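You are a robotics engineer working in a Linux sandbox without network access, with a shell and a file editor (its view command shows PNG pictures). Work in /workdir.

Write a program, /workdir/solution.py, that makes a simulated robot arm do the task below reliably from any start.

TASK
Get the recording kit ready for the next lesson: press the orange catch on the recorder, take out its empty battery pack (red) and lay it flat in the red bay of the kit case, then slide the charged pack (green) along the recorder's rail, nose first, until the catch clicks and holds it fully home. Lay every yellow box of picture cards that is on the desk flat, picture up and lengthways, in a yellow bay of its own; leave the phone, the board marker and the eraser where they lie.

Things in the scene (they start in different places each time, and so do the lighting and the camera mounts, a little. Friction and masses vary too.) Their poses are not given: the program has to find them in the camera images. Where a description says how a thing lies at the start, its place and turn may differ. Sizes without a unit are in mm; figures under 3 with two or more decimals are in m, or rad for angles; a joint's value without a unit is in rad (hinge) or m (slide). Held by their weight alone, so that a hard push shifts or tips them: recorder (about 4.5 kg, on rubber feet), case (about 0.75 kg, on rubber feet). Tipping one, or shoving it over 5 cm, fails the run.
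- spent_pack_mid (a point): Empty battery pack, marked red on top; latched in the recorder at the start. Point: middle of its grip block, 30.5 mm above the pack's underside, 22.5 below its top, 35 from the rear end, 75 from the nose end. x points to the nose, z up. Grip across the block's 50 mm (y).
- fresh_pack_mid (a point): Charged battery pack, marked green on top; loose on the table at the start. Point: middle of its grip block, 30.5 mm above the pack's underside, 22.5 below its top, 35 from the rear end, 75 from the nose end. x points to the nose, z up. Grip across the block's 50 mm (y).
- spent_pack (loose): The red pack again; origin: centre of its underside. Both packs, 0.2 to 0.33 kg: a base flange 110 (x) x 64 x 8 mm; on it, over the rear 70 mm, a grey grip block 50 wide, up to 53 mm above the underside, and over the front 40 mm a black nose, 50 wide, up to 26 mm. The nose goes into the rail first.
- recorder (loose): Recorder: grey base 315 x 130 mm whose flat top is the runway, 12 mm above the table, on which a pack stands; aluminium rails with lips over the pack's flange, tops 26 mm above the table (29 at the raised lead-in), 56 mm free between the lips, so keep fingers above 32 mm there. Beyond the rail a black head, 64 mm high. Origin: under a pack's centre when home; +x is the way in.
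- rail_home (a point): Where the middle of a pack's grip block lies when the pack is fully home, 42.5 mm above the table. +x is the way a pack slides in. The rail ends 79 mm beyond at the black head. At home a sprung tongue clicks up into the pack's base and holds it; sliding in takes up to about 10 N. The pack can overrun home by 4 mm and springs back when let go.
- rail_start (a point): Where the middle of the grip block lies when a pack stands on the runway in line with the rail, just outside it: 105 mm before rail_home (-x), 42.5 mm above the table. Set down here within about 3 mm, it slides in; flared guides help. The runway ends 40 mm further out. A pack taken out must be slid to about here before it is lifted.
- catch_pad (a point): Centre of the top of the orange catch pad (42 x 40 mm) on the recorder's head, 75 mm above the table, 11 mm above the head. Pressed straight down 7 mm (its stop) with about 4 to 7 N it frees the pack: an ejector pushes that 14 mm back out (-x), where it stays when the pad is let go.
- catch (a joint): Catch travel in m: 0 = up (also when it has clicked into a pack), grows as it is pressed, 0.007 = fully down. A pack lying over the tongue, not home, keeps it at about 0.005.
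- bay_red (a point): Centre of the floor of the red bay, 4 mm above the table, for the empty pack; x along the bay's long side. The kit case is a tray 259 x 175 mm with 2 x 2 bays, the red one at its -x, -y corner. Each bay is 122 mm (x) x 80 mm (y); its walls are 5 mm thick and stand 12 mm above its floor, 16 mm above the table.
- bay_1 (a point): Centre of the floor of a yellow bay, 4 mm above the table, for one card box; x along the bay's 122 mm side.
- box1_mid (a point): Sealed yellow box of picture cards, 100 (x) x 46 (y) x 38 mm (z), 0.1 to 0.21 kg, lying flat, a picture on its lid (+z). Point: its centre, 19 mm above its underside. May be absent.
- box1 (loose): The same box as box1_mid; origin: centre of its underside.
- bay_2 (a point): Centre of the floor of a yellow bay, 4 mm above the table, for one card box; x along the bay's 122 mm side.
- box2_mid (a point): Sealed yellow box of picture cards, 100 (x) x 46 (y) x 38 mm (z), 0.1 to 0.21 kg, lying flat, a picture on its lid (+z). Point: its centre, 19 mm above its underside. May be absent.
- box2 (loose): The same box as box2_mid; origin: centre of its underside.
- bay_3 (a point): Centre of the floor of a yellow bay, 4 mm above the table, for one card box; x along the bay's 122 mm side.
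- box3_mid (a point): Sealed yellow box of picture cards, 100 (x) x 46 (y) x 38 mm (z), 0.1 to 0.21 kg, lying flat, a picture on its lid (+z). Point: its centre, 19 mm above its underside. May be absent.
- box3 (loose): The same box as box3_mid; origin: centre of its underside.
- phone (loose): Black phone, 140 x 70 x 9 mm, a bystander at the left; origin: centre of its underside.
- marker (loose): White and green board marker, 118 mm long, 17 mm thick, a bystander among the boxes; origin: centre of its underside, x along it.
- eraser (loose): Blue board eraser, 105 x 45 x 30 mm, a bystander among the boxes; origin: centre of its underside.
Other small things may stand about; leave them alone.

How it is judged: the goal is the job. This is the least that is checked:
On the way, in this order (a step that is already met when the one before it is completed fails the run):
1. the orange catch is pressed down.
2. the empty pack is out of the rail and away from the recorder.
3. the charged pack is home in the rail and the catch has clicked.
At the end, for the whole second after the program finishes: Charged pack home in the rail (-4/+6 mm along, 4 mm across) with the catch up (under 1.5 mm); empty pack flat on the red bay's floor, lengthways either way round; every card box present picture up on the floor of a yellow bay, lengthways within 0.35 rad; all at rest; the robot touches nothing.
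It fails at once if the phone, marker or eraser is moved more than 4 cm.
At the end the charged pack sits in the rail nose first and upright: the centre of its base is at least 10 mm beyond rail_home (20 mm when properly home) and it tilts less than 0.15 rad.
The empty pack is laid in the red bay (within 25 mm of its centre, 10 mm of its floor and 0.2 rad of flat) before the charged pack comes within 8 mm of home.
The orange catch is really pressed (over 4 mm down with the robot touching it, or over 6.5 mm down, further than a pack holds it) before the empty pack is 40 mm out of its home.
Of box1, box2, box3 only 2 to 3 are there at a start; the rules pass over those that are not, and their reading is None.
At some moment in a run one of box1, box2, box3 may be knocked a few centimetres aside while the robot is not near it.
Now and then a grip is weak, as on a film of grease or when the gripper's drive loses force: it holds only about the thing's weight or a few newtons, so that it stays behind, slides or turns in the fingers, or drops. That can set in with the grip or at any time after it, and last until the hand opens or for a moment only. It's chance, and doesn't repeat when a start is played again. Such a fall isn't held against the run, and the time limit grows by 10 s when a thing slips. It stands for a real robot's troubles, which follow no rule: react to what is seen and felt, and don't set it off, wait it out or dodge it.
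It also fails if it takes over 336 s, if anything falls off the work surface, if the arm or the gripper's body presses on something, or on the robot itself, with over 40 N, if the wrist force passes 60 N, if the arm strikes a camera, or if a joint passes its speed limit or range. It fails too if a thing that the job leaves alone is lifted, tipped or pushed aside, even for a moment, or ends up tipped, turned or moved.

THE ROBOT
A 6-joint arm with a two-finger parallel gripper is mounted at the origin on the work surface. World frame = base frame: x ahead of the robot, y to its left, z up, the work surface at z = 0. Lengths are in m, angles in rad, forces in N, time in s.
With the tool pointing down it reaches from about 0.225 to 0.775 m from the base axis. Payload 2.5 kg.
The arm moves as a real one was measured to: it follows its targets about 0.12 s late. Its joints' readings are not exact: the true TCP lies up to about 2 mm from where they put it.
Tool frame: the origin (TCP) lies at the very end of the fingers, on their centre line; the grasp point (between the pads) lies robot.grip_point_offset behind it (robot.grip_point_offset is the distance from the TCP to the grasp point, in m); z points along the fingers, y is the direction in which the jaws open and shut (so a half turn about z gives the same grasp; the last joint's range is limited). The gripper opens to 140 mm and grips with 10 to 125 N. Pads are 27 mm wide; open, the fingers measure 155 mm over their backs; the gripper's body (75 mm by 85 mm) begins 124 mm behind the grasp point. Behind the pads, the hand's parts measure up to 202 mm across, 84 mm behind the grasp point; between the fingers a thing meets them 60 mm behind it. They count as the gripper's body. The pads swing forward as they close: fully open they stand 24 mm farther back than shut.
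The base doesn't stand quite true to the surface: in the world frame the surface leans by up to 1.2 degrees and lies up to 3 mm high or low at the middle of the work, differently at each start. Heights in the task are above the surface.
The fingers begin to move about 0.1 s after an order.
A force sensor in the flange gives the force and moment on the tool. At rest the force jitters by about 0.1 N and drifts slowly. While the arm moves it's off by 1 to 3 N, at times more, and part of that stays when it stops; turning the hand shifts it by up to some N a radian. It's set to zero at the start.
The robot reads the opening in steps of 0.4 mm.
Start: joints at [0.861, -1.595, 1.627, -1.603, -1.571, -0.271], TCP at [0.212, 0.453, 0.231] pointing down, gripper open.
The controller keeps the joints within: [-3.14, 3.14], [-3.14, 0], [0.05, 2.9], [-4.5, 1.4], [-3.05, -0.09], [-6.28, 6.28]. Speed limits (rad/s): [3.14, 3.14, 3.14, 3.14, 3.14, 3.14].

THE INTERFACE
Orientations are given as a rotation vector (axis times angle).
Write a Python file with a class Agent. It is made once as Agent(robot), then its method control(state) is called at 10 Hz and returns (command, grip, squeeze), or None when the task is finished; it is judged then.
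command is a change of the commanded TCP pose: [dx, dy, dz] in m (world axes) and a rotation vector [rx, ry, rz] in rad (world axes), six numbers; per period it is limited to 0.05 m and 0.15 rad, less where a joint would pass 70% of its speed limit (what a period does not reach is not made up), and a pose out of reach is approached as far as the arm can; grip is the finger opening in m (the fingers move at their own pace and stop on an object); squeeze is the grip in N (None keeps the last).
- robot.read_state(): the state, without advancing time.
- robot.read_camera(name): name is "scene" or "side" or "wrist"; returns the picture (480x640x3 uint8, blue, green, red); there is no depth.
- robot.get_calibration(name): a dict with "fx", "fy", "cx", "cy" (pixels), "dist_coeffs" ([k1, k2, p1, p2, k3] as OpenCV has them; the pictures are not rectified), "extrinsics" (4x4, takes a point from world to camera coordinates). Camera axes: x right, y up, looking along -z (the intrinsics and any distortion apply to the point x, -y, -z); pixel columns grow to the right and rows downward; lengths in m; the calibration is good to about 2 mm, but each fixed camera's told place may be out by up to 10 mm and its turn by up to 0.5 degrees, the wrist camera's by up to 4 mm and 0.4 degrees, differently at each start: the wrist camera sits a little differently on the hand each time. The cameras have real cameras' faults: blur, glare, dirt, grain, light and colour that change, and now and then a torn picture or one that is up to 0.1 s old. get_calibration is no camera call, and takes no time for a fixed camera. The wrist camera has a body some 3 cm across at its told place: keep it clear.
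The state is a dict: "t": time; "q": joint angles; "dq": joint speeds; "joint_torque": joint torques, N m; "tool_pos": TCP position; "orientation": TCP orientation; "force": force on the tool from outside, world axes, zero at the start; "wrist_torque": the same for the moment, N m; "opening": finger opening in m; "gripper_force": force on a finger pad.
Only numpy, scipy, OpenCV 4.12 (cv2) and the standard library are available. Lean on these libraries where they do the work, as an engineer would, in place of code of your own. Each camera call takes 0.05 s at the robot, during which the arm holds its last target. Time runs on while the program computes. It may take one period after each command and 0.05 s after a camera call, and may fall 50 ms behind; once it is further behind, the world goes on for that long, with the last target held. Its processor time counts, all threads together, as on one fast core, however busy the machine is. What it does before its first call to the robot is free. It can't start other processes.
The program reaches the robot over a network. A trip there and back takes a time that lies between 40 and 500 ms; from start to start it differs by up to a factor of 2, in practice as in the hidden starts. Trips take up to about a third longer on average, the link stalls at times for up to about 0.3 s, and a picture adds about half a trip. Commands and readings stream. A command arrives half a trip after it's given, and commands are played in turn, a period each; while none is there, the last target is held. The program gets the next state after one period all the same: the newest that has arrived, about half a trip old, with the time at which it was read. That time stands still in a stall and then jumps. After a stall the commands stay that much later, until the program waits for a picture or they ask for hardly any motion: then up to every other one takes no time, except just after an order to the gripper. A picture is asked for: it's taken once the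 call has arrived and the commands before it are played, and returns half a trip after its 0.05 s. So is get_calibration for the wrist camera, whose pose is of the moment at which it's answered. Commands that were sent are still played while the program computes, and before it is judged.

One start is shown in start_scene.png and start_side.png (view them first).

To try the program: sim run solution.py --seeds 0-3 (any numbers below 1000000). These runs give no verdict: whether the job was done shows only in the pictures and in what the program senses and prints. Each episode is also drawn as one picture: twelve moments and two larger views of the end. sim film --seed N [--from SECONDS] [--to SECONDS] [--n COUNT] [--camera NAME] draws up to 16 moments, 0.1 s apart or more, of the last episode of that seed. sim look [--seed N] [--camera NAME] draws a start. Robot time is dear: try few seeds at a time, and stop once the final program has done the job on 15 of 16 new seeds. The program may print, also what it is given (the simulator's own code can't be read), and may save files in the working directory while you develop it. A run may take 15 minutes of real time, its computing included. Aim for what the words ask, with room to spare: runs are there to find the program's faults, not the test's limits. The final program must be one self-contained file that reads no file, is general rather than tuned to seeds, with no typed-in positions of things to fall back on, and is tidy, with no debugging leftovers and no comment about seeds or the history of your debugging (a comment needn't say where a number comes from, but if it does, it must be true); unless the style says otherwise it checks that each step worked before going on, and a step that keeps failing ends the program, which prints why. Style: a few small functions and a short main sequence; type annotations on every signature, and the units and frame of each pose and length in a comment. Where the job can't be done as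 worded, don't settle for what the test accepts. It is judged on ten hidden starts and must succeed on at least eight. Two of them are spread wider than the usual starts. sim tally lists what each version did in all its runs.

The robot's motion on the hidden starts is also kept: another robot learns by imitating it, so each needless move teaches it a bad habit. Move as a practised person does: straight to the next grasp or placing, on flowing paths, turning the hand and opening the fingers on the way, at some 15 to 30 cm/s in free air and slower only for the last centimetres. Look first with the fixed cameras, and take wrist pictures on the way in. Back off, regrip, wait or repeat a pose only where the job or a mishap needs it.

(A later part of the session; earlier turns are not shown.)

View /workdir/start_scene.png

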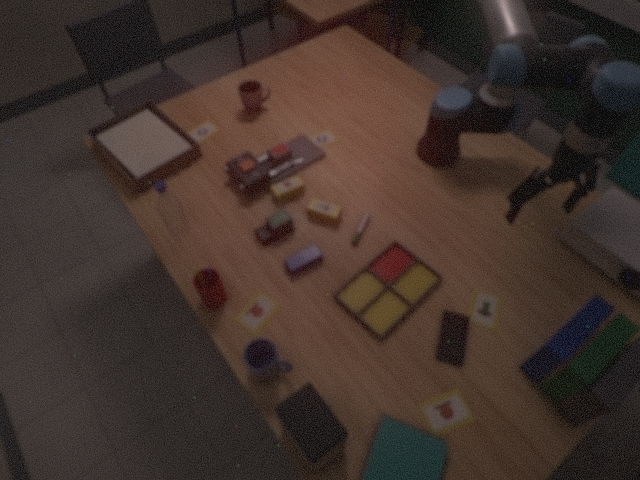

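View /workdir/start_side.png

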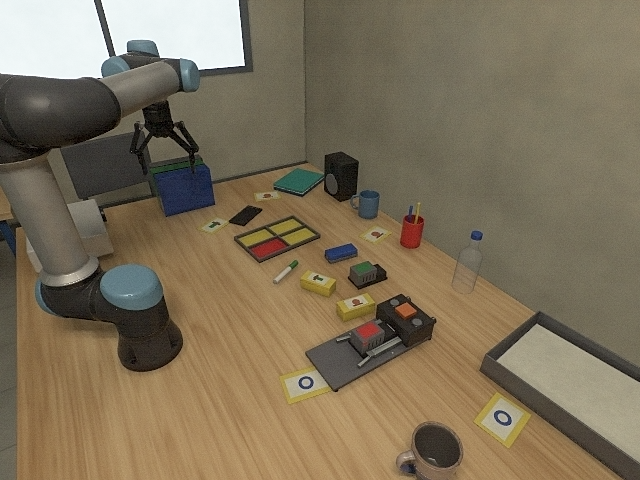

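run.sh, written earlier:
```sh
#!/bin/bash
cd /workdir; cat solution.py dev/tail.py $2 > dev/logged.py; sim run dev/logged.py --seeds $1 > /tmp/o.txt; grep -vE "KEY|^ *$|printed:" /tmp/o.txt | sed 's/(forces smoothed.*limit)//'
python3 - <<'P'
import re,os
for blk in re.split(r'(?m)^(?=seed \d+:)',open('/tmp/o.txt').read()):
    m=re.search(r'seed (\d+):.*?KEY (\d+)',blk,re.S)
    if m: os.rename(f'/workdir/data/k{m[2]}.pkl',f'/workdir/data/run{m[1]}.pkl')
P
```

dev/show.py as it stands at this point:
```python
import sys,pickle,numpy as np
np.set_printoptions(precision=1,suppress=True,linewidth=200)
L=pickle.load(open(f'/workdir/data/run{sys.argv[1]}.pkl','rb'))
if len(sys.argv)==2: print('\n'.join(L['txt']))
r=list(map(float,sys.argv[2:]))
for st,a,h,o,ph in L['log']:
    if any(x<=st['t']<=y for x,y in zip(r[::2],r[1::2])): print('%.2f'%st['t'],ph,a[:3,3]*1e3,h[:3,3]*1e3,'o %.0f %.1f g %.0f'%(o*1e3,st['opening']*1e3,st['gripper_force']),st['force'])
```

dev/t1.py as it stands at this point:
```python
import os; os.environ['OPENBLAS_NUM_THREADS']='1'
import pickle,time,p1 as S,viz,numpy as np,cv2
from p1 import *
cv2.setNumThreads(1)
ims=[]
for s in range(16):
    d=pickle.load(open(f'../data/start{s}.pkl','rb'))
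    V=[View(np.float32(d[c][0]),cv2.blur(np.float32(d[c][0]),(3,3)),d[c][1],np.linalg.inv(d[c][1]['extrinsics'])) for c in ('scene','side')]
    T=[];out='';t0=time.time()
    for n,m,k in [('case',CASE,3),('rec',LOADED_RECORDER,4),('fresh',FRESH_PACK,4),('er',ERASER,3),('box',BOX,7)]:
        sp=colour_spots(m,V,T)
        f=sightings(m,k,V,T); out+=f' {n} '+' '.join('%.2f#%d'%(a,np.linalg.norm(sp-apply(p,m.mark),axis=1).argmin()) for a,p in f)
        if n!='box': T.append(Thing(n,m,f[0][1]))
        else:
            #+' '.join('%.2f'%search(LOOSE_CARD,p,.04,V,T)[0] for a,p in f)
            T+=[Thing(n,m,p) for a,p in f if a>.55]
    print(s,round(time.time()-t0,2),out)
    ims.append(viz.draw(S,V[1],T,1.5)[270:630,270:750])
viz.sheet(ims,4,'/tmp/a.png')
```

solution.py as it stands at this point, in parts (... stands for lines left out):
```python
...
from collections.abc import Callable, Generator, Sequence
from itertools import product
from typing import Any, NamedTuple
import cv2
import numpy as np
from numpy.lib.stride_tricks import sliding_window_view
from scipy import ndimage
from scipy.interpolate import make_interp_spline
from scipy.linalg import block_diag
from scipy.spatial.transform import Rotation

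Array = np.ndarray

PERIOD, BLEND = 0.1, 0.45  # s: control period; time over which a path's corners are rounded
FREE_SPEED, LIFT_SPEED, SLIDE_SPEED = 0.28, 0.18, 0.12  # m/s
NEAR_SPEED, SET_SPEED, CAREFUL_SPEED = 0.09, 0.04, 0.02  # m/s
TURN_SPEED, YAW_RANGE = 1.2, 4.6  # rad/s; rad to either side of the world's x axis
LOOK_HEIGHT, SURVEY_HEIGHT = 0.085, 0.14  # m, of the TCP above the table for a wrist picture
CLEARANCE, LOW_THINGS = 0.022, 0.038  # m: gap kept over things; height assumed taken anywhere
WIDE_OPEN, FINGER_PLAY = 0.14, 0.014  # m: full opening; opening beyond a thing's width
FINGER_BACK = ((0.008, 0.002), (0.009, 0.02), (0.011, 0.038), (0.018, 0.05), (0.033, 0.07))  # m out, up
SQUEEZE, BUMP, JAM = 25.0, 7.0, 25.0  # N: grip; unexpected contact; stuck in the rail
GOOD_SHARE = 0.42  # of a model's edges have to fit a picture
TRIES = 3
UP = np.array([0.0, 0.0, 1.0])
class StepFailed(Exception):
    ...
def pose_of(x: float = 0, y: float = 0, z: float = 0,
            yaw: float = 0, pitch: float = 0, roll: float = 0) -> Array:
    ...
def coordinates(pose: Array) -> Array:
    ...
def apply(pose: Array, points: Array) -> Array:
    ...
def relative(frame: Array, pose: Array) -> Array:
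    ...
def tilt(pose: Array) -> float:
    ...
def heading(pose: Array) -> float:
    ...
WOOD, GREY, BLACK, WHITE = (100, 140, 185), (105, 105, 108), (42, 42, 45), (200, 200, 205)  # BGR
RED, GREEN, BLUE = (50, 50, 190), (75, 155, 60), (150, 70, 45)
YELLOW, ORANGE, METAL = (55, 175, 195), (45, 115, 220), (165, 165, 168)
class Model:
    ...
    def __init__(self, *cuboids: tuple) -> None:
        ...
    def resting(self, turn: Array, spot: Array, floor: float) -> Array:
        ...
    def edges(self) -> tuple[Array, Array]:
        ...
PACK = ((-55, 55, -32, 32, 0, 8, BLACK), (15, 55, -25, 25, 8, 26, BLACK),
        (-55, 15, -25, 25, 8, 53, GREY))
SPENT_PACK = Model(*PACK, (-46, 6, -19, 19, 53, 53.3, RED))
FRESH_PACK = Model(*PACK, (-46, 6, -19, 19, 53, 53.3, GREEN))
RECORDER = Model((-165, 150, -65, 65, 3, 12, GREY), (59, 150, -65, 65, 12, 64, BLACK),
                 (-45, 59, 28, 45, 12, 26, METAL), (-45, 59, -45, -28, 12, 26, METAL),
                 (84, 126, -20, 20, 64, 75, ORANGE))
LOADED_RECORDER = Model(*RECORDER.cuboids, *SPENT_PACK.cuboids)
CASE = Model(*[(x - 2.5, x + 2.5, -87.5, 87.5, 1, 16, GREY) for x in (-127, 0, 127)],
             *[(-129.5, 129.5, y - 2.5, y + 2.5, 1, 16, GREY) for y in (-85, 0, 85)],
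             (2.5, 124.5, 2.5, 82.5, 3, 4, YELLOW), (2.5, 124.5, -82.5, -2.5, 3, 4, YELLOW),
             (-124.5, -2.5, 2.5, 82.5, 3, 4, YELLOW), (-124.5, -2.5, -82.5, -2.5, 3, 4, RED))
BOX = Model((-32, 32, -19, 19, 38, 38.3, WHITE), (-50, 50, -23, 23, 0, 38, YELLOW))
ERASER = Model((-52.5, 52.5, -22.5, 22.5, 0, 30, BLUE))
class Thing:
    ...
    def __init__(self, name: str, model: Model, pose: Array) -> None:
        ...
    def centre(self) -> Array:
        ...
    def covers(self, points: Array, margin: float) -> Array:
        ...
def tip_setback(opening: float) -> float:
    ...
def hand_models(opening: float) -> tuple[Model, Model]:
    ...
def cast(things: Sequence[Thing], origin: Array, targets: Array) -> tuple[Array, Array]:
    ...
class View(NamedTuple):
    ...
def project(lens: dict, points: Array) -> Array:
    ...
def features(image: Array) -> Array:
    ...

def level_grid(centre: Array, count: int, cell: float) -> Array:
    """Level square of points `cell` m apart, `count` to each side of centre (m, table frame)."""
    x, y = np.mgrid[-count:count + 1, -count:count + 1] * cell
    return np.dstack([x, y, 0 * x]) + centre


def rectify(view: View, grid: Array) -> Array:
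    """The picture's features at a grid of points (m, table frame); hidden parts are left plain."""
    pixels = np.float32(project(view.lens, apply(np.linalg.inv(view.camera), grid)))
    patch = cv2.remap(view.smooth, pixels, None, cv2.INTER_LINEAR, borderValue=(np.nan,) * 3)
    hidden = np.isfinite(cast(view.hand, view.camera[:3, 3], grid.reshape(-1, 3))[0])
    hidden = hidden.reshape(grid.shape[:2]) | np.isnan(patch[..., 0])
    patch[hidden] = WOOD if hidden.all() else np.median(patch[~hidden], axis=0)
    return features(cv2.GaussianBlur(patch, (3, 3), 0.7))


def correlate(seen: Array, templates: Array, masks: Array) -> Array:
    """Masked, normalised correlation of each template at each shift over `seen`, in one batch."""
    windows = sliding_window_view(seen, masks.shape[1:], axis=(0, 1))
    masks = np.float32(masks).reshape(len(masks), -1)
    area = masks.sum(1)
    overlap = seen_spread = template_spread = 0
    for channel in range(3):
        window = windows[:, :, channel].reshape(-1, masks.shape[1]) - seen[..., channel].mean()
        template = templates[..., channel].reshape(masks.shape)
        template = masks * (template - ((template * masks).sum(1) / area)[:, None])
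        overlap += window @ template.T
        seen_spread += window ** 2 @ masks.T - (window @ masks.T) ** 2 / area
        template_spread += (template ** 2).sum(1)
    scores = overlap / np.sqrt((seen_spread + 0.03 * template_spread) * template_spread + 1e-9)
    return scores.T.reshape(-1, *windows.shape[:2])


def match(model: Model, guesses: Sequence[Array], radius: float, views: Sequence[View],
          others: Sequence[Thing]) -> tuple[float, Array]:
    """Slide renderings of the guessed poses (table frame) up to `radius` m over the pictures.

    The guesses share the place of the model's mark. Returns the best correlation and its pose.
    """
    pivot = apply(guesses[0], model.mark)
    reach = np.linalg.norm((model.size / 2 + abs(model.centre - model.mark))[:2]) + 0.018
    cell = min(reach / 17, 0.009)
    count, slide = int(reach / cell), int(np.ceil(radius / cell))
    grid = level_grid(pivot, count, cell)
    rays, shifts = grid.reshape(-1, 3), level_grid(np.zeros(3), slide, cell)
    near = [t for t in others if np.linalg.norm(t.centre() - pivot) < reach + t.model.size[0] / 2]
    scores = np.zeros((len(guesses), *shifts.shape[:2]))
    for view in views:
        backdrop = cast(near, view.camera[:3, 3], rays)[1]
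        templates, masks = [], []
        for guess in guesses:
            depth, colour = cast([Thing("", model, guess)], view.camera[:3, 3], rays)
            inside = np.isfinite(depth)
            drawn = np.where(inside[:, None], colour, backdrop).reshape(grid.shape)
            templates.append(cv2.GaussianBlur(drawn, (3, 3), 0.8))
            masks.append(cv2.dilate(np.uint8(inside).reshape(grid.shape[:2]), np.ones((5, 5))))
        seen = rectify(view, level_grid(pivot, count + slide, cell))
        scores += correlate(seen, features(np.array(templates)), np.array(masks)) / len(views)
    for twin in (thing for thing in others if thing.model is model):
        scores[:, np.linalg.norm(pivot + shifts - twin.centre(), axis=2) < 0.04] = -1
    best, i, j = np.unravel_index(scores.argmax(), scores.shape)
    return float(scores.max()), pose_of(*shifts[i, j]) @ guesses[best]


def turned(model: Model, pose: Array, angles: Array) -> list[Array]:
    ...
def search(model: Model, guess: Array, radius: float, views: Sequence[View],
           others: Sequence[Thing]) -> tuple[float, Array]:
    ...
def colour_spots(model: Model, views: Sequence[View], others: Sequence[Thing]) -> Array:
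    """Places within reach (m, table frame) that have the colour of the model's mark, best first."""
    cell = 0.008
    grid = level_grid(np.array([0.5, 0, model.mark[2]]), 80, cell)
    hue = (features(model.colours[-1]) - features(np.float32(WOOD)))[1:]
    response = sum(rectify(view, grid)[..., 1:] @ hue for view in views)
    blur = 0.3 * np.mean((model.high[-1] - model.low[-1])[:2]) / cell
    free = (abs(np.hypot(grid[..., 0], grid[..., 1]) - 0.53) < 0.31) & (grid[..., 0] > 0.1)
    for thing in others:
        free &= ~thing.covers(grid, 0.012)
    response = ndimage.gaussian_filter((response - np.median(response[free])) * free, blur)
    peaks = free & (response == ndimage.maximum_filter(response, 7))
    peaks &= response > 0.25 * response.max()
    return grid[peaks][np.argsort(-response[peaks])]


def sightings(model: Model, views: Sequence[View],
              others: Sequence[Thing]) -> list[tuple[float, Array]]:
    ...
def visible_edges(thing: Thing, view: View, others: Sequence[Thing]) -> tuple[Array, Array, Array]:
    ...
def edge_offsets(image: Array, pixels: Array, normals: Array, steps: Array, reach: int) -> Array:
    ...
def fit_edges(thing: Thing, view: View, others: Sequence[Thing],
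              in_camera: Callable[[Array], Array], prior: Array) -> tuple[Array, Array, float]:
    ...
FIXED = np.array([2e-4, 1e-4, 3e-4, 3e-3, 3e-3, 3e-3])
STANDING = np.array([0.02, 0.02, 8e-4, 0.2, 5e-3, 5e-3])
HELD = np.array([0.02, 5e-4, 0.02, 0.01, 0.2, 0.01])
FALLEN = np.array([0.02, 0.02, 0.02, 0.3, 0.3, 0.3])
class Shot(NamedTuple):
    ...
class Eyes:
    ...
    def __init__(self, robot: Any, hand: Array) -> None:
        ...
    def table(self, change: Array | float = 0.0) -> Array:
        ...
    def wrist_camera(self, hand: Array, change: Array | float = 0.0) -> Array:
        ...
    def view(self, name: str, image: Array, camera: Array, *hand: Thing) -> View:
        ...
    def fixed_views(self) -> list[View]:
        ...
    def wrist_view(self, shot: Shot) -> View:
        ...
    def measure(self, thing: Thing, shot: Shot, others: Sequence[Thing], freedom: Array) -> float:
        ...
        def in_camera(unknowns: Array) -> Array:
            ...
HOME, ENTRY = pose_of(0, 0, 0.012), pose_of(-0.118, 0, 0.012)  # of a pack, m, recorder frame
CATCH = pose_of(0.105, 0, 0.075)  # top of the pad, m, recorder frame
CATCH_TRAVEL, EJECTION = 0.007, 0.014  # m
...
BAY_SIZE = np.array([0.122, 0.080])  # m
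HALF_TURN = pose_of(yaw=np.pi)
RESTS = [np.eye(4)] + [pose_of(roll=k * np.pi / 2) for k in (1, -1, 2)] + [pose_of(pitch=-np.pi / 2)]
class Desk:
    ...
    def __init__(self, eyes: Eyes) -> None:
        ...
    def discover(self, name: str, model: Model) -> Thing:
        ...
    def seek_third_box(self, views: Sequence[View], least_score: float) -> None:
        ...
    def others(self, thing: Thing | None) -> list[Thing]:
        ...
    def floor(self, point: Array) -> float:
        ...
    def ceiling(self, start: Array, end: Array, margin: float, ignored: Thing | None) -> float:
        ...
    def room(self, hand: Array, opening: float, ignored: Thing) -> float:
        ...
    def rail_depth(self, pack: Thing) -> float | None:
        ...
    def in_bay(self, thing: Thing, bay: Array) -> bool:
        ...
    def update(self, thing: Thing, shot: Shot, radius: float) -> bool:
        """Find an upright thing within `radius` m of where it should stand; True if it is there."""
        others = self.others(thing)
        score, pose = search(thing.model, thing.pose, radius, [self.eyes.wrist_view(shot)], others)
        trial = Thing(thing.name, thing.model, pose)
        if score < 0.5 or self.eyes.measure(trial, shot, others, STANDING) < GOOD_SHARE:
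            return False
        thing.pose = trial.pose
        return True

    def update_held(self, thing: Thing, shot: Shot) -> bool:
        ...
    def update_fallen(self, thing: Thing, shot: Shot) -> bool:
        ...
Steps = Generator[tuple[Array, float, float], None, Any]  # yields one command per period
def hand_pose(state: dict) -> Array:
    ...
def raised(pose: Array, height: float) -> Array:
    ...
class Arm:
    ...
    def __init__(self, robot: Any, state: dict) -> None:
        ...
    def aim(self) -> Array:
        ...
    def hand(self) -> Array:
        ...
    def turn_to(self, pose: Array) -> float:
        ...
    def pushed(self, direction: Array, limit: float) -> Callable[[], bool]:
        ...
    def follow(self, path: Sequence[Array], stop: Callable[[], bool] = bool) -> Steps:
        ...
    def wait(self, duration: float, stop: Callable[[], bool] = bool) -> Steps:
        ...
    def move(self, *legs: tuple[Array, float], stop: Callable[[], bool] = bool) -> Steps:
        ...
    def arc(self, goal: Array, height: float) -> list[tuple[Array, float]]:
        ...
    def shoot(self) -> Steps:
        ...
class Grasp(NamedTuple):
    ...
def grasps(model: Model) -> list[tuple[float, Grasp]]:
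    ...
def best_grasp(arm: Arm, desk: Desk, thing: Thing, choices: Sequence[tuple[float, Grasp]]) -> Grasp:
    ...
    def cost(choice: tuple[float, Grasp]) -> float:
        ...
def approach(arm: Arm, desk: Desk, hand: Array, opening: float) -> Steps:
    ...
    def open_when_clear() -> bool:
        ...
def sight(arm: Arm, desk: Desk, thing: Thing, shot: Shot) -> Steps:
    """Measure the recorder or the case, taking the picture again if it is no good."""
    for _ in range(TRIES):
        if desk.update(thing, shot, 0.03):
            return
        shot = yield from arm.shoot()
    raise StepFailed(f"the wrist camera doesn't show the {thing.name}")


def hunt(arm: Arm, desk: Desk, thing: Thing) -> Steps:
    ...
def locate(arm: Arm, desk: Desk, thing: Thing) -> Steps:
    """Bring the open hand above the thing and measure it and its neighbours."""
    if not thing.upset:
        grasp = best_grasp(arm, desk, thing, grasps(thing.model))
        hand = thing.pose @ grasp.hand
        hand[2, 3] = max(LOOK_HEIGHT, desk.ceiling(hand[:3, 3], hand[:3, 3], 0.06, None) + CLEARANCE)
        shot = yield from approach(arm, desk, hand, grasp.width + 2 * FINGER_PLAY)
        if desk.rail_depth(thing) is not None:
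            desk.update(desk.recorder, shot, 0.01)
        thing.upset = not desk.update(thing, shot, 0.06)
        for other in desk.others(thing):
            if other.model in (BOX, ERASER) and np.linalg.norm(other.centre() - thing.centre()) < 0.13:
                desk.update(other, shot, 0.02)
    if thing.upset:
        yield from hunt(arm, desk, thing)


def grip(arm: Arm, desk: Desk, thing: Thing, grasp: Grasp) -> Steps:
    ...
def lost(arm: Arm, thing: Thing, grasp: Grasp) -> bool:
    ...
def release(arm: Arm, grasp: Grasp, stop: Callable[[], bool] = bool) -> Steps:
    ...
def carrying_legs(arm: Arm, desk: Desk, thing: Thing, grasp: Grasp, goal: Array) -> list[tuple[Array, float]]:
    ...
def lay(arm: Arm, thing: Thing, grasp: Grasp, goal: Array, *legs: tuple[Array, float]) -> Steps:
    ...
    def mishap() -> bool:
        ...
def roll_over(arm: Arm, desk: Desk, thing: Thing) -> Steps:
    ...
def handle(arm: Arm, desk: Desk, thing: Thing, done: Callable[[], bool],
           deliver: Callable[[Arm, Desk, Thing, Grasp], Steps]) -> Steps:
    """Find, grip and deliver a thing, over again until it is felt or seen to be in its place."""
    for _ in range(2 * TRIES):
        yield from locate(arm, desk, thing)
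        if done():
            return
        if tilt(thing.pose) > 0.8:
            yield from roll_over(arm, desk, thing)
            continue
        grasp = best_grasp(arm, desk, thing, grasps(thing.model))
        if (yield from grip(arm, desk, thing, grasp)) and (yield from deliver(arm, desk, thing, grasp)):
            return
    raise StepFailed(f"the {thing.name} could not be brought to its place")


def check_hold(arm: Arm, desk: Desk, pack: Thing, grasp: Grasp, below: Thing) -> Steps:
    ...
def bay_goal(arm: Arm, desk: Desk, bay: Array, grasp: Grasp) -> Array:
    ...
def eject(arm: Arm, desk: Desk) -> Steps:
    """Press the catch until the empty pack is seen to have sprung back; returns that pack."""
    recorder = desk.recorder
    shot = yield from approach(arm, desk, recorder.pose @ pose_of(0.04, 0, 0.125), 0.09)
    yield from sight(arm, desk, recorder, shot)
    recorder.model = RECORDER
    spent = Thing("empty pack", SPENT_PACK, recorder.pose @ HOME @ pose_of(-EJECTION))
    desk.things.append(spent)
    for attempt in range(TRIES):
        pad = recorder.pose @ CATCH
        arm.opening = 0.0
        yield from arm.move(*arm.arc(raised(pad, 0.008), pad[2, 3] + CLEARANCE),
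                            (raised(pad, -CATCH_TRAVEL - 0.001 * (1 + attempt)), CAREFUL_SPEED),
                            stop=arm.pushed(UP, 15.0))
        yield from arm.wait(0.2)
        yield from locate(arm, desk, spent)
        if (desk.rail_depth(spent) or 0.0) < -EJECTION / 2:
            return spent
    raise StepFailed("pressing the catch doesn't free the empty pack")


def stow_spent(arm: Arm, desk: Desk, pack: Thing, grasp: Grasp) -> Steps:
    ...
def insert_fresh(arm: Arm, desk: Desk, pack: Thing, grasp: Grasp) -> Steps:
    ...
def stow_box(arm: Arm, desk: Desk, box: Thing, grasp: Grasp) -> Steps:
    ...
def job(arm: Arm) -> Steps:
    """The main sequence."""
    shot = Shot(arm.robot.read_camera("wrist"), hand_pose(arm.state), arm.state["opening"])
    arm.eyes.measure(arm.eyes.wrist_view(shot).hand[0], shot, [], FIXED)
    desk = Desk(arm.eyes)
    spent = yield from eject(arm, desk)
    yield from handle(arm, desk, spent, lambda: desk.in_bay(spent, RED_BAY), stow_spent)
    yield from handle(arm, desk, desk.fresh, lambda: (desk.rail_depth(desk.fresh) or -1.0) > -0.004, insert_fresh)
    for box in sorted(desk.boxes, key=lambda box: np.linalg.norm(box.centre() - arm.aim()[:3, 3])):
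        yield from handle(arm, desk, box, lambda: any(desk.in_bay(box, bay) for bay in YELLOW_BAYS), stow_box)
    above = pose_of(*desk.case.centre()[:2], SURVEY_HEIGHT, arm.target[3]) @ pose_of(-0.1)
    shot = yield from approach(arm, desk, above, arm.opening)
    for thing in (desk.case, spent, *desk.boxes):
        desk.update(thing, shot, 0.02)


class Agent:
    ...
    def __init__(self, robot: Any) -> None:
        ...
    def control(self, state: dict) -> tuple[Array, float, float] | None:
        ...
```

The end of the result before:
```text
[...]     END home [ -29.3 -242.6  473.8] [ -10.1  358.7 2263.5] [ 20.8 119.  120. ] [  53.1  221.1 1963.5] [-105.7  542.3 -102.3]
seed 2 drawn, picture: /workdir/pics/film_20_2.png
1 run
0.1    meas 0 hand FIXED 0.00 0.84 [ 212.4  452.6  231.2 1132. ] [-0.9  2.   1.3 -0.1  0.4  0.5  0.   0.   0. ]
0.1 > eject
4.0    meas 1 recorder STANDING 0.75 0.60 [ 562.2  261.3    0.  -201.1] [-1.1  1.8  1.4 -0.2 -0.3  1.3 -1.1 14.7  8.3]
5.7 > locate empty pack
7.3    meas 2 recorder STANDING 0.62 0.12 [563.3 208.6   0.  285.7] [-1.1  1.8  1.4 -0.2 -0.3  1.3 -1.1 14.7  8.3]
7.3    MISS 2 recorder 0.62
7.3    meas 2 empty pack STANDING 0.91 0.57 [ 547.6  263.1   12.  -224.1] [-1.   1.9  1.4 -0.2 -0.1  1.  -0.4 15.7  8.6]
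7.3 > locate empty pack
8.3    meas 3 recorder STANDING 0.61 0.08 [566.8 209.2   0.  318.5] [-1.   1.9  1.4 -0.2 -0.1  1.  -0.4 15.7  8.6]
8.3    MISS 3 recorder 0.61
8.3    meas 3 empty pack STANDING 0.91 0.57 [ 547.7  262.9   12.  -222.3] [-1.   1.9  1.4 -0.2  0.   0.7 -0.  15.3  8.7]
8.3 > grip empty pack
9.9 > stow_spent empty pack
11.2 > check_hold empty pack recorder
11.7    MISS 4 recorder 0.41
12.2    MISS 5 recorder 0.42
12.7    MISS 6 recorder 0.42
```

```bash
cd /workdir/dev; python3 show.py 2 4.5 11.5; cat > shots.py <<'E'
import sys,pickle,numpy as np,cv2,viz
sys.path.insert(0,'..'); import solution as S
L=pickle.load(open(f'/workdir/data/run{sys.argv[1]}.pkl','rb'))
E=S.Eyes.__new__(S.Eyes); E.lenses=L['lenses']; E.mount=L['mount']
ids=list(map(int,sys.argv[2:])) or range(1,len(L['shots'])); ims=[]
for i in ids:
    sh=S.Shot(*L['shots'][i]); im=np.uint8(np.clip(sh.image*max(1.,130/np.median(sh.image[...,2])),0,255))
    for m in L['meas']+L['fallen']:
        if m[0]==i and m[2][1]:
            E.errors=m[6]; viz.draw(S,E.wrist_view(sh),[S.Thing('',getattr(S,m[2][1]),m[2][2])],1,im)
    cv2.putText(im,str(i),(5,25),0,.8,(255,0,0),2); ims.append(im)
viz.sheet(ims,3,'/tmp/a.png')
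E
python3 shots.py 2 1 2 4
```

View /tmp/a.png

```text
4.57 eject [665.1 240.3  80.9] [623.5 254.2 114.8] o 0 7.1 g 0 [-1.2  0.   0.3]
4.66 eject [665.1 240.3  78.6] [640.9 248.5 105.8] o 0 0.0 g 0 [-1.5 -0.8  1. ]
4.77 eject [665.1 240.3  76.6] [656.4 243.1  94. ] o 0 0.0 g 0 [ 0.2 -0.9 -0.2]
4.84 eject [665.1 240.3  74.6] [661.8 241.2  87.3] o 0 0.0 g 0 [-0.5 -0.4 -0.3]
4.96 eject [665.1 240.3  72.6] [664.5 240.3  81.1] o 0 0.0 g 0 [-1.7 -1.2 -0.5]
5.07 eject [665.1 240.3  70.6] [665.  240.3  78.5] o 0 -0.0 g 2 [-3.2 -1.1  3.2]
5.17 eject [665.1 240.3  68.7] [665.2 240.3  76.5] o 0 -0.0 g 2 [-3.  -1.4  3.6]
5.27 eject [665.1 240.3  67.5] [665.2 240.4  74.5] o 0 -0.0 g 2 [-3.  -1.3  4.3]
5.37 eject [665.1 240.3  67. ] [665.2 240.4  72.5] o 0 -0.0 g 3 [-3.5 -0.6  5.4]
5.47 eject [665.1 240.3  67. ] [665.5 240.5  71.7] o 0 0.0 g 11 [-9.7 -2.2 22.5]
5.57 eject [665.1 240.3  67. ] [665.7 240.5  71.2] o 0 0.0 g 16 [-14.1  -3.1  32.9]
5.67 locate [665.1 240.3  67.3] [665.8 240.6  70.9] o 0 0.0 g 19 [-16.4  -4.   38.2]
5.77 locate [665.1 240.3  71.1] [665.9 240.6  70.9] o 0 0.0 g 20 [-17.2  -4.3  40. ]
5.87 locate [663.7 240.6  81. ] [665.9 240.6  70.9] o 0 0.0 g 20 [-17.4  -4.1  40.1]
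5.96 locate [654.7 242.4  91.7] [665.8 240.6  70.9] o 0 0.0 g 19 [-17.   -3.9  38.9]
6.06 locate [634.5 246.6  96.5] [665.7 240.5  71.6] o 78 0.0 g 11 [-11.4  -2.9  23.6]
6.15 locate [607.9 252.   97. ] [665.  240.5  74. ] o 78 -0.0 g 2 [ 0.3 -0.5  1.8]
6.27 locate [580.6 257.5  97. ] [660.6 241.1  83.3] o 78 -0.0 g 0 [-0.2 -2.5 -0.6]
6.36 locate [556.7 262.4  97. ] [650.2 243.3  91.1] o 78 4.1 g 0 [-0.8 -0.5 -0.2]
6.46 locate [542.7 265.3  97. ] [630.2 247.6  95.6] o 78 28.7 g 0 [-0.6 -0.6  0.6]
6.57 locate [538.9 266.   97. ] [602.5 253.3  97. ] o 78 55.6 g 0 [-0.  -0.8 -0.6]
6.66 locate [538.7 266.1  97. ] [578.8 258.2  97.3] o 78 76.8 g 0 [-2.  -2.2 -0.9]
6.76 locate [538.7 266.1  97. ] [557.5 262.6  97.3] o 78 78.0 g 0 [-0.8 -0.9 -0.2]
6.87 locate [538.7 266.1  97. ] [544.5 265.1  97.3] o 78 78.0 g 0 [-1.6 -0.5  0.7]
6.94 locate [538.6 266.1  96.3] [538.7 266.1  96.3] o 78 78.0 g 0 [-1.7 -0.5  0.1]
7.44 locate [538.4 265.9  96.5] [538.7 266.1  96.3] o 78 78.0 g 0 [-1.6 -1.1  0.3]
7.54 locate [538.  265.5  96.8] [538.7 266.1  96.3] o 78 78.0 g 0 [-1.6 -1.   0.1]
7.64 locate [537.8 265.4  97. ] [538.6 266.1  96.3] o 78 78.0 g 0 [-1.3 -1.   0.2]
7.74 locate [537.8 265.3  97. ] [538.6 265.9  96.4] o 78 78.0 g 0 [-1.4 -1.  -0.1]
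7.83 locate [537.8 265.3  97. ] [538.3 265.8  96.6] o 78 78.0 g 0 [-1.6 -0.9 -0.1]
7.94 locate [537.8 265.3  97. ] [538.  265.5  96.8] o 78 78.0 g 0 [-1.2 -1.3 -0.1]
8.04 grip [537.9 265.3  96.3] [537.9 265.4  96.6] o 64 78.0 g 0 [-1.  -0.9  0.1]
8.50 grip [537.9 265.3  93.1] [537.9 265.4  96.6] o 64 78.0 g 0 [-1.1 -0.9  0. ]
8.59 grip [537.9 265.2  85.5] [537.9 265.4  96.6] o 64 78.0 g 0 [-1.  -1.   0.1]
8.70 grip [538.  265.1  75.7] [537.9 265.4  96.5] o 64 70.1 g 0 [-1.1 -1.1  0.2]
8.80 grip [538.  265.1  66.5] [538.  265.3  95. ] o 64 64.2 g 0 [-0.8 -1.5  0.7]
8.90 grip [538.  265.1  57.5] [538.1 265.3  90.3] o 64 64.2 g 0 [-0.8 -0.7  0.6]
9.00 grip [538.  265.1  48.6] [538.1 265.2  82.4] o 64 64.2 g 0 [-2.1 -1.   0.6]
9.09 grip [538.  265.1  41.1] [538.1 265.1  74. ] o 64 64.2 g 0 [-1.6 -1.2  0.4]
9.19 grip [538.  265.1  37. ] [538.  265.1  64.9] o 64 64.2 g 0 [-1.  -0.9 -0.5]
9.30 grip [538.  265.1  36. ] [538.1 265.1  56.2] o 64 64.2 g 0 [-1.2 -1.2  0.4]
9.40 grip [538.  265.1  36. ] [538.  265.1  48. ] o 64 64.2 g 0 [-1.5 -0.7  0.3]
9.49 grip [538.  265.1  36. ] [537.9 265.1  41.8] o 38 64.2 g 0 [-1.5 -1.3 -0.2]
9.59 grip [538.  265.1  36. ] [537.9 265.1  37.8] o 38 64.2 g 0 [-1.7 -1.1 -0.1]
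9.62 grip [538.  265.1  36. ] [537.9 265.   37.2] o 38 64.2 g 0 [-1.6 -0.8  0. ]
9.80 grip [538.  265.1  36. ] [538.  265.1  36.1] o 38 60.1 g 0 [-1.2 -0.8  0.5]
9.89 stow_spent [537.8 265.1  36. ] [538.1 265.1  36.3] o 38 49.2 g 29 [-2.5 -0.9  4.1]
10.00 stow_spent [535.4 265.6  36. ] [538.1 265.2  36.3] o 38 49.2 g 29 [-2.4 -1.   3.9]
10.10 stow_spent [528.2 267.1  36. ] [538.1 265.2  36.3] o 38 49.2 g 29 [-2.5 -0.9  3.7]
10.20 stow_spent [517.4 269.3  36. ] [538.1 265.2  36.3] o 38 49.2 g 29 [-2.3 -1.1  4. ]
10.29 stow_spent [505.6 271.7  36. ] [538.  265.2  36.4] o 38 49.2 g 29 [-0.4 -1.4  3.8]
10.40 stow_spent [493.9 274.1  36. ] [535.9 265.6  36.3] o 38 49.2 g 29 [ 0.5 -1.5  2. ]
10.49 stow_spent [482.1 276.5  36. ] [530.7 266.6  36.2] o 38 49.2 g 29 [ 0.3 -1.9  0.5]
10.60 stow_spent [470.4 278.9  36. ] [520.4 268.7  36.1] o 38 49.2 g 28 [-0.7 -1.2 -1.4]
10.70 stow_spent [458.6 281.3  36. ] [509.1 271.   35.9] o 38 49.2 g 28 [-0.   0.3 -2.6]
10.80 stow_spent [447.5 283.5  36. ] [497.3 273.4  35.8] o 38 49.2 g 28 [-0.9 -0.9 -2.9]
10.90 stow_spent [439.8 285.1  36. ] [485.5 275.8  35.7] o 38 49.2 g 28 [-0.  -0.8 -3.4]
11.00 stow_spent [436.9 285.7  36. ] [473.8 278.2  35.7] o 38 49.2 g 28 [-0.1 -0.6 -5.4]
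11.10 stow_spent [436.6 285.7  36. ] [462.1 280.5  35.8] o 38 49.2 g 28 [-1.9 -0.8 -2.4]
11.18 check_hold [436.6 285.7  36. ] [452.8 282.4  35.8] o 38 49.2 g 28 [-1.6 -1.1 -2.5]
11.29 check_hold [436.6 285.7  36. ] [443.3 284.4  35.8] o 38 49.2 g 28 [-2.1 -0.4 -2.2]
11.40 check_hold [436.6 285.7  36. ] [436.4 285.7  35.8] o 38 49.2 g 28 [-1.8 -1.  -2.4]
```

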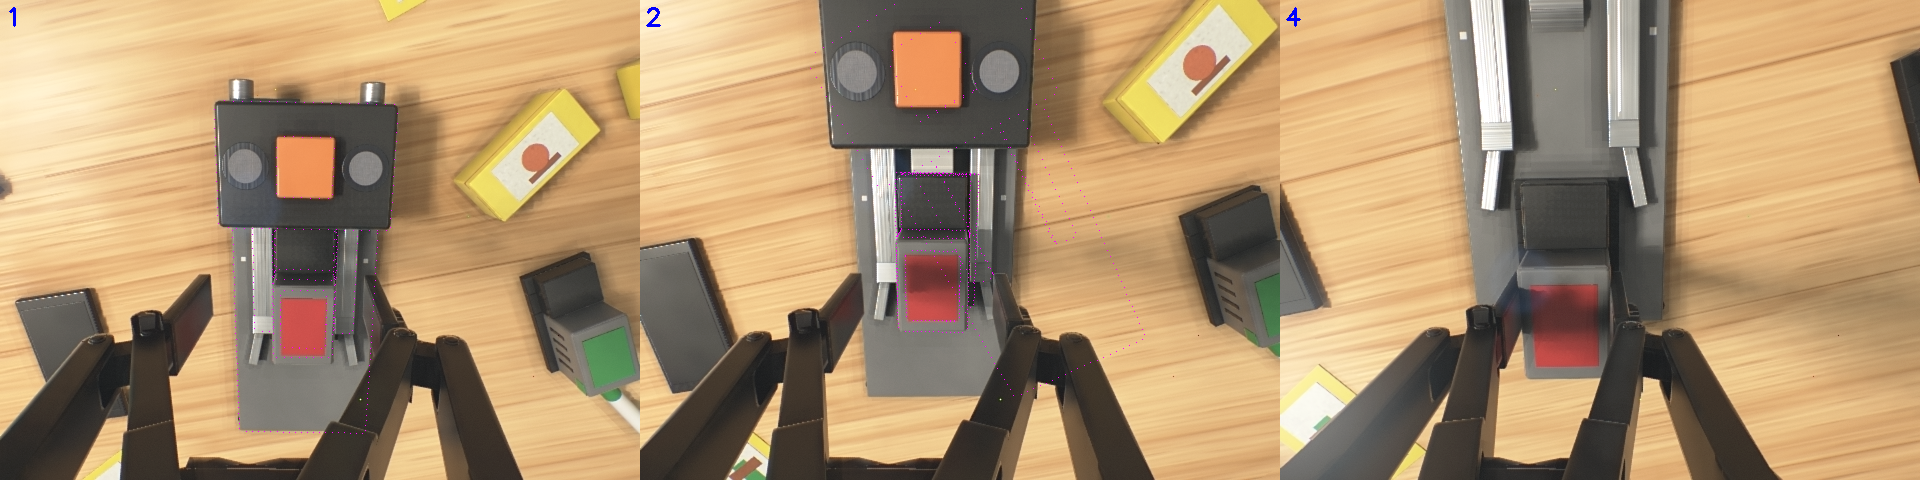

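```bash
cd /workdir/dev; cat > ed.py <<'E'
class Ed:
    def __enter__(s): s.t=open('/workdir/solution.py').read(); return s
    def __exit__(s,*a):
        if a[0] is None: open('/workdir/solution.py','w').write(s.t)
    def r(s,a,b):
        assert s.t.count(a)==1,(s.t.count(a),a); s.t=s.t.replace(a,b)
    def span(s,a,b,new):
        i=s.t.index(a); j=s.t.index(b,i+1); s.t=s.t[:i]+new+s.t[j:]
E
python3 - <<'E'
from ed import Ed
with Ed() as e:
    e.r('''def rectify(view: View, grid: Array) -> Array:
    """The picture's features at a grid of points (m, table frame); hidden parts are left plain."""''','''def rectify(view: View, grid: Array) -> tuple[Array, Array]:
    """The picture's features at a grid of points (m, table frame), and which points it shows."""''')
    e.r("    return features(cv2.GaussianBlur(patch, (3, 3), 0.7))","    return features(cv2.GaussianBlur(patch, (3, 3), 0.7)), ~hidden")
    e.r('''        seen = rectify(view, level_grid(pivot, count + slide, cell))
        scores += correlate(seen, features(np.array(templates)), np.array(masks)) / len(views)''','''        seen, shown = rectify(view, level_grid(pivot, count + slide, cell))
        masks = np.array(masks) * shown[slide:-slide, slide:-slide]
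        scores += correlate(seen, features(np.array(templates)), masks) / len(views)''')
    e.r("area = masks.sum(1)","area = masks.sum(1) + 1e-6")
    e.r("rectify(view, grid)[..., 1:]","rectify(view, grid)[0][..., 1:]")
    e.r('''        score, pose = search(thing.model, thing.pose, radius, [self.eyes.wrist_view(shot)], others)
''','''        score, pose = 1.0, thing.pose
        if radius > 0:
            score, pose = search(thing.model, pose, radius, [self.eyes.wrist_view(shot)], others)
''')
    e.r("desk.update(desk.recorder, shot, 0.01)","desk.update(desk.recorder, shot, 0.0)")
    e.r("        if desk.update(thing, shot, 0.03):","        if thing.model is RECORDER and desk.update(thing, shot, 0.0) or desk.update(thing, shot, 0.03):")
    e.span("        yield from arm.move(*arm.arc(raised(pad, 0.008)","        yield from locate(arm, desk, spent)",'''        pushed = arm.pushed(UP, 4.5)
        yield from arm.move(*arm.arc(raised(pad, 0.007), pad[2, 3] + CLEARANCE),
                            (raised(pad, -CATCH_TRAVEL - 0.005), PRESS_SPEED),
                            stop=lambda: arm.hand()[2, 3] < pad[2, 3] + 0.007 and (arm.state["gripper_force"] > 1 or pushed()))
        pad[2, 3] = arm.hand()[2, 3]
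        yield from arm.move((raised(pad, -CATCH_TRAVEL - 0.001 * attempt), SET_SPEED))
''')
    e.r("NEAR_SPEED, SET_SPEED, CAREFUL_SPEED = 0.09, 0.04, 0.02","NEAR_SPEED, SET_SPEED, CAREFUL_SPEED, PRESS_SPEED = 0.09, 0.04, 0.02, 0.013")
    e.r('''    for _ in range(2 * TRIES):
        yield from locate(arm, desk, thing)
''','''    for attempt in range(2 * TRIES):
        if attempt or not located:
            yield from locate(arm, desk, thing)
''')
    e.r("Grasp], Steps]) -> Steps:","Grasp], Steps], located: bool = False) -> Steps:")
    e.r("RED_BAY), stow_spent)","RED_BAY), stow_spent, True)")
E
./run.sh 2-3; python3 show.py 2;python3 show.py 3
```

```text
seed 2: ran (50.83 s, 0.64 s of it while the program computed)
  peaks : {'wrist_N': 23.95, 'joint_speed': 0.5}
    END home [ -1.   -0.5 -44.4] [    2.6     0.1 -3134.1] [ 3.4 -1.   6.2] [    2.1    -0.6 -3134.2] [ 1.4 -0.8 24.3]
seed 3: ran (20.24 s, 0.47 s of it while the program computed)
  peaks : {'wrist_N': 9.99, 'joint_speed': 0.26}
    Stopped: the wrist camera doesn't show the kit case.
    END home [  236.5   291.1 -1624. ] [ -20.1 -211.8 1903.5] [ -18.1 -161.4 2356.2] [  15.1 -287.9 2808.9] [-0.2 -0.1 -0. ]
seed 2 drawn, picture: /workdir/pics/film_22_2.png
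seed 3 drawn, picture: /workdir/pics/film_22_3.png
2 run
0.1    meas 0 hand FIXED 0.00 0.84 [ 212.4  452.6  231.2 1132. ] [-0.9  2.   1.3 -0.1  0.4  0.5  0.   0.   0. ]
0.1 > eject
3.9    meas 1 recorder STANDING 0.88 0.57 [ 562.2  261.2    0.  -201.4] [-1.   1.8  1.4 -0.2 -0.1  1.3 -0.8 15.1  7.4]
5.5 > locate empty pack
7.2    meas 2 recorder STANDING 0.88 0.59 [ 562.4  261.6    0.  -199.3] [-1.1  1.7  1.5 -0.3 -0.5  1.7 -1.5 18.7 10.8]
7.2    meas 2 empty pack STANDING 0.91 0.56 [ 547.5  263.2   12.  -223.3] [-1.1  1.8  1.4 -0.2 -0.3  1.5 -1.  18.8 10.7]
7.2 > grip empty pack
8.7 > stow_spent empty pack
10.0 > check_hold empty pack recorder
10.5    meas 3 recorder STANDING 0.91 0.55 [ 563.5  261.5    0.  -200.7] [-1.1  1.9  1.4 -0.2 -0.3  0.9 -0.8 18.6 10.5]
10.5    meas 3 empty pack HELD 0.91 0.64 [   3.2    0.    -0.4   -0.  -115.2   -0. ] [-1.1  1.9  1.4 -0.2 -0.3  0.9 -0.8 18.6 10.5]
13.8 > check_hold empty pack kit case
14.3    meas 4 kit case STANDING 0.68 0.58 [ 542.7 -333.1    0.  -128.3] [-1.   2.1  1.4 -0.1 -0.1 -0.  -0.7 12.   8.2]
14.3    meas 4 empty pack HELD 0.68 0.70 [-1.4 -0.   0.5 -0.  51.8  0. ] [-1.   2.1  1.4 -0.1 -0.1 -0.  -0.7 12.   8.2]
14.3 > lay empty pack
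15.6 > release
15.8 > locate charged pack
18.6    meas 5 charged pack STANDING 0.92 0.65 [478.3  15.6   0.  224.6] [-1.   2.1  1.4 -0.1  0.2 -0.1 -1.1  9.1  8.3]
18.6 > grip charged pack
20.2 > insert_fresh charged pack
22.2 > check_hold charged pack recorder
22.6    meas 6 recorder STANDING 0.92 0.67 [ 563.6  261.9    0.  -202.3] [-0.9  2.3  1.3 -0.1  0.5 -1.2 -1.   9.1  8.9]
22.6    meas 6 charged pack HELD 0.92 0.60 [  0.9  -0.   -3.    0.  -64.7  -0. ] [-0.9  2.3  1.3 -0.1  0.5 -1.2 -1.   9.1  8.9]
25.8 > release
26.1 > locate charged pack
27.5    meas 7 recorder STANDING 0.92 0.72 [ 562.5  261.5    0.  -200.9] [-1.   2.3  1.4 -0.1  0.2 -0.9 -1.  11.7  8.9]
27.5    meas 7 charged pack STANDING 0.90 0.52 [ 561.5  261.2   12.  -245.3] [-0.9  2.3  1.3 -0.1  0.3 -1.  -1.  11.   8.8]
27.5 > locate card box
29.4    meas 8 card box STANDING 0.79 0.58 [ 639.2   62.9    0.  2222.4] [-1.   2.6  1.3 -0.2 -0.  -2.6 -1.2 12.5  9.1]
29.4 > grip card box
30.9 > stow_box card box
30.9 > lay card box
34.0 > release
34.2 > locate card box
36.5    meas 9 card box STANDING 0.76 0.67 [ 687.9  -80.8    0.  1876.1] [-1.   3.2  1.2 -0.3  0.1 -5.5 -1.5 17.1 10.5]
36.5 > grip card box
38.1 > stow_box card box
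38.1 > lay card box
40.8 > release
41.1 > locate card box
42.9    meas 10 card box STANDING 0.85 0.46 [ 514.9 -164.4    0.   111.8] [-0.8  3.2  1.2 -0.2  0.7 -5.6 -2.  16.3 11.9]
42.9    meas 10 card box STANDING 0.86 0.74 [ 485.7 -282.6    4.  3014.1] [-0.8  3.2  1.2 -0.2  0.7 -5.6 -2.  16.3 11.9]
42.9 > grip card box
44.6 > stow_box card box
44.6 > lay card box
47.1 > release
49.3    meas 11 kit case STANDING 0.51 0.49 [ 541.  -332.4    0.  -134.9] [-0.9  3.3  1.2 -0.3  0.3 -6.  -1.8 16.6 11.3]
49.3    meas 11 empty pack STANDING 0.82 0.56 [ 473.6 -367.     4.  -110.6] [-0.8  3.2  1.2 -0.2  0.8 -5.5 -2.1 15.5 12.4]
49.3    meas 11 card box STANDING 0.72 0.53 [ 612.2 -299.1    4.  3014.1] [-0.8  3.2  1.2 -0.2  0.8 -5.5 -2.1 15.5 12.5]
49.3    meas 11 card box STANDING 0.77 0.55 [ 601.5 -384.5    4.  -128.7] [-0.8  3.2  1.2 -0.2  0.8 -5.5 -2.1 15.6 12.5]
49.3    meas 11 card box STANDING 0.72 0.40 [ 486.2 -282.9    4.  3075.7] [-0.8  3.2  1.2 -0.2  0.8 -5.5 -2.1 15.6 12.5]
49.3    MISS 11 card box 0.72
0.1    meas 0 hand FIXED 0.00 0.95 [ 212.4  452.6  231.2 1132. ] [-0.2 -0.1 -1.9 -1.3 -0.5  0.2  0.   0.   0. ]
0.1 > eject
5.9    meas 1 recorder STANDING 0.88 0.69 [ 461.8 -251.7    0.    45.1] [ 0.1 -0.2 -1.7 -1.1  0.9  0.8 -5.4  9.2  2.1]
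7.7 > locate empty pack
9.5    meas 2 recorder STANDING 0.88 0.77 [ 462.1 -251.3    0.    49. ] [ 0.1 -0.4 -1.7 -1.1  0.8  1.4 -5.4 10.9  5.1]
9.5    meas 2 empty pack STANDING 0.93 0.50 [ 446.8 -251.9   12.    63.1] [ 0.  -0.4 -1.7 -1.1  0.7  1.7 -5.5 10.6  7. ]
9.5 > grip empty pack
11.2 > stow_spent empty pack
12.5 > check_hold empty pack recorder
13.2    meas 3 recorder STANDING 0.93 0.60 [ 463.4 -251.3    0.    53.2] [ 0.1 -0.3 -1.7 -1.1  0.7  1.1 -5.5  8.8  6.3]
13.2    meas 3 empty pack HELD 0.93 0.66 [ -0.8  -0.    1.3   0.  -11.8  -0. ] [ 0.1 -0.3 -1.7 -1.1  0.7  1.1 -5.5  8.8  6.3]
16.0 > check_hold empty pack kit case
16.7    meas 4 kit case STANDING 0.61 0.26 [ 553.4  262.6    0.  -122.8] [ 0.1 -0.3 -1.7 -1.1  0.7  1.1 -5.5  8.8  6.3]
16.7    MISS 4 kit case 0.61
17.4    meas 5 kit case STANDING 0.61 0.28 [ 538.2  267.9    0.  -109. ] [ 0.1 -0.3 -1.7 -1.1  0.7  1.1 -5.5  8.8  6.3]
17.4    MISS 5 kit case 0.61
18.1    meas 6 kit case STANDING 0.61 0.26 [ 553.8  262.     0.  -121.3] [ 0.1 -0.3 -1.7 -1.1  0.7  1.1 -5.5  8.8  6.3]
18.1    MISS 6 kit case 0.61
```

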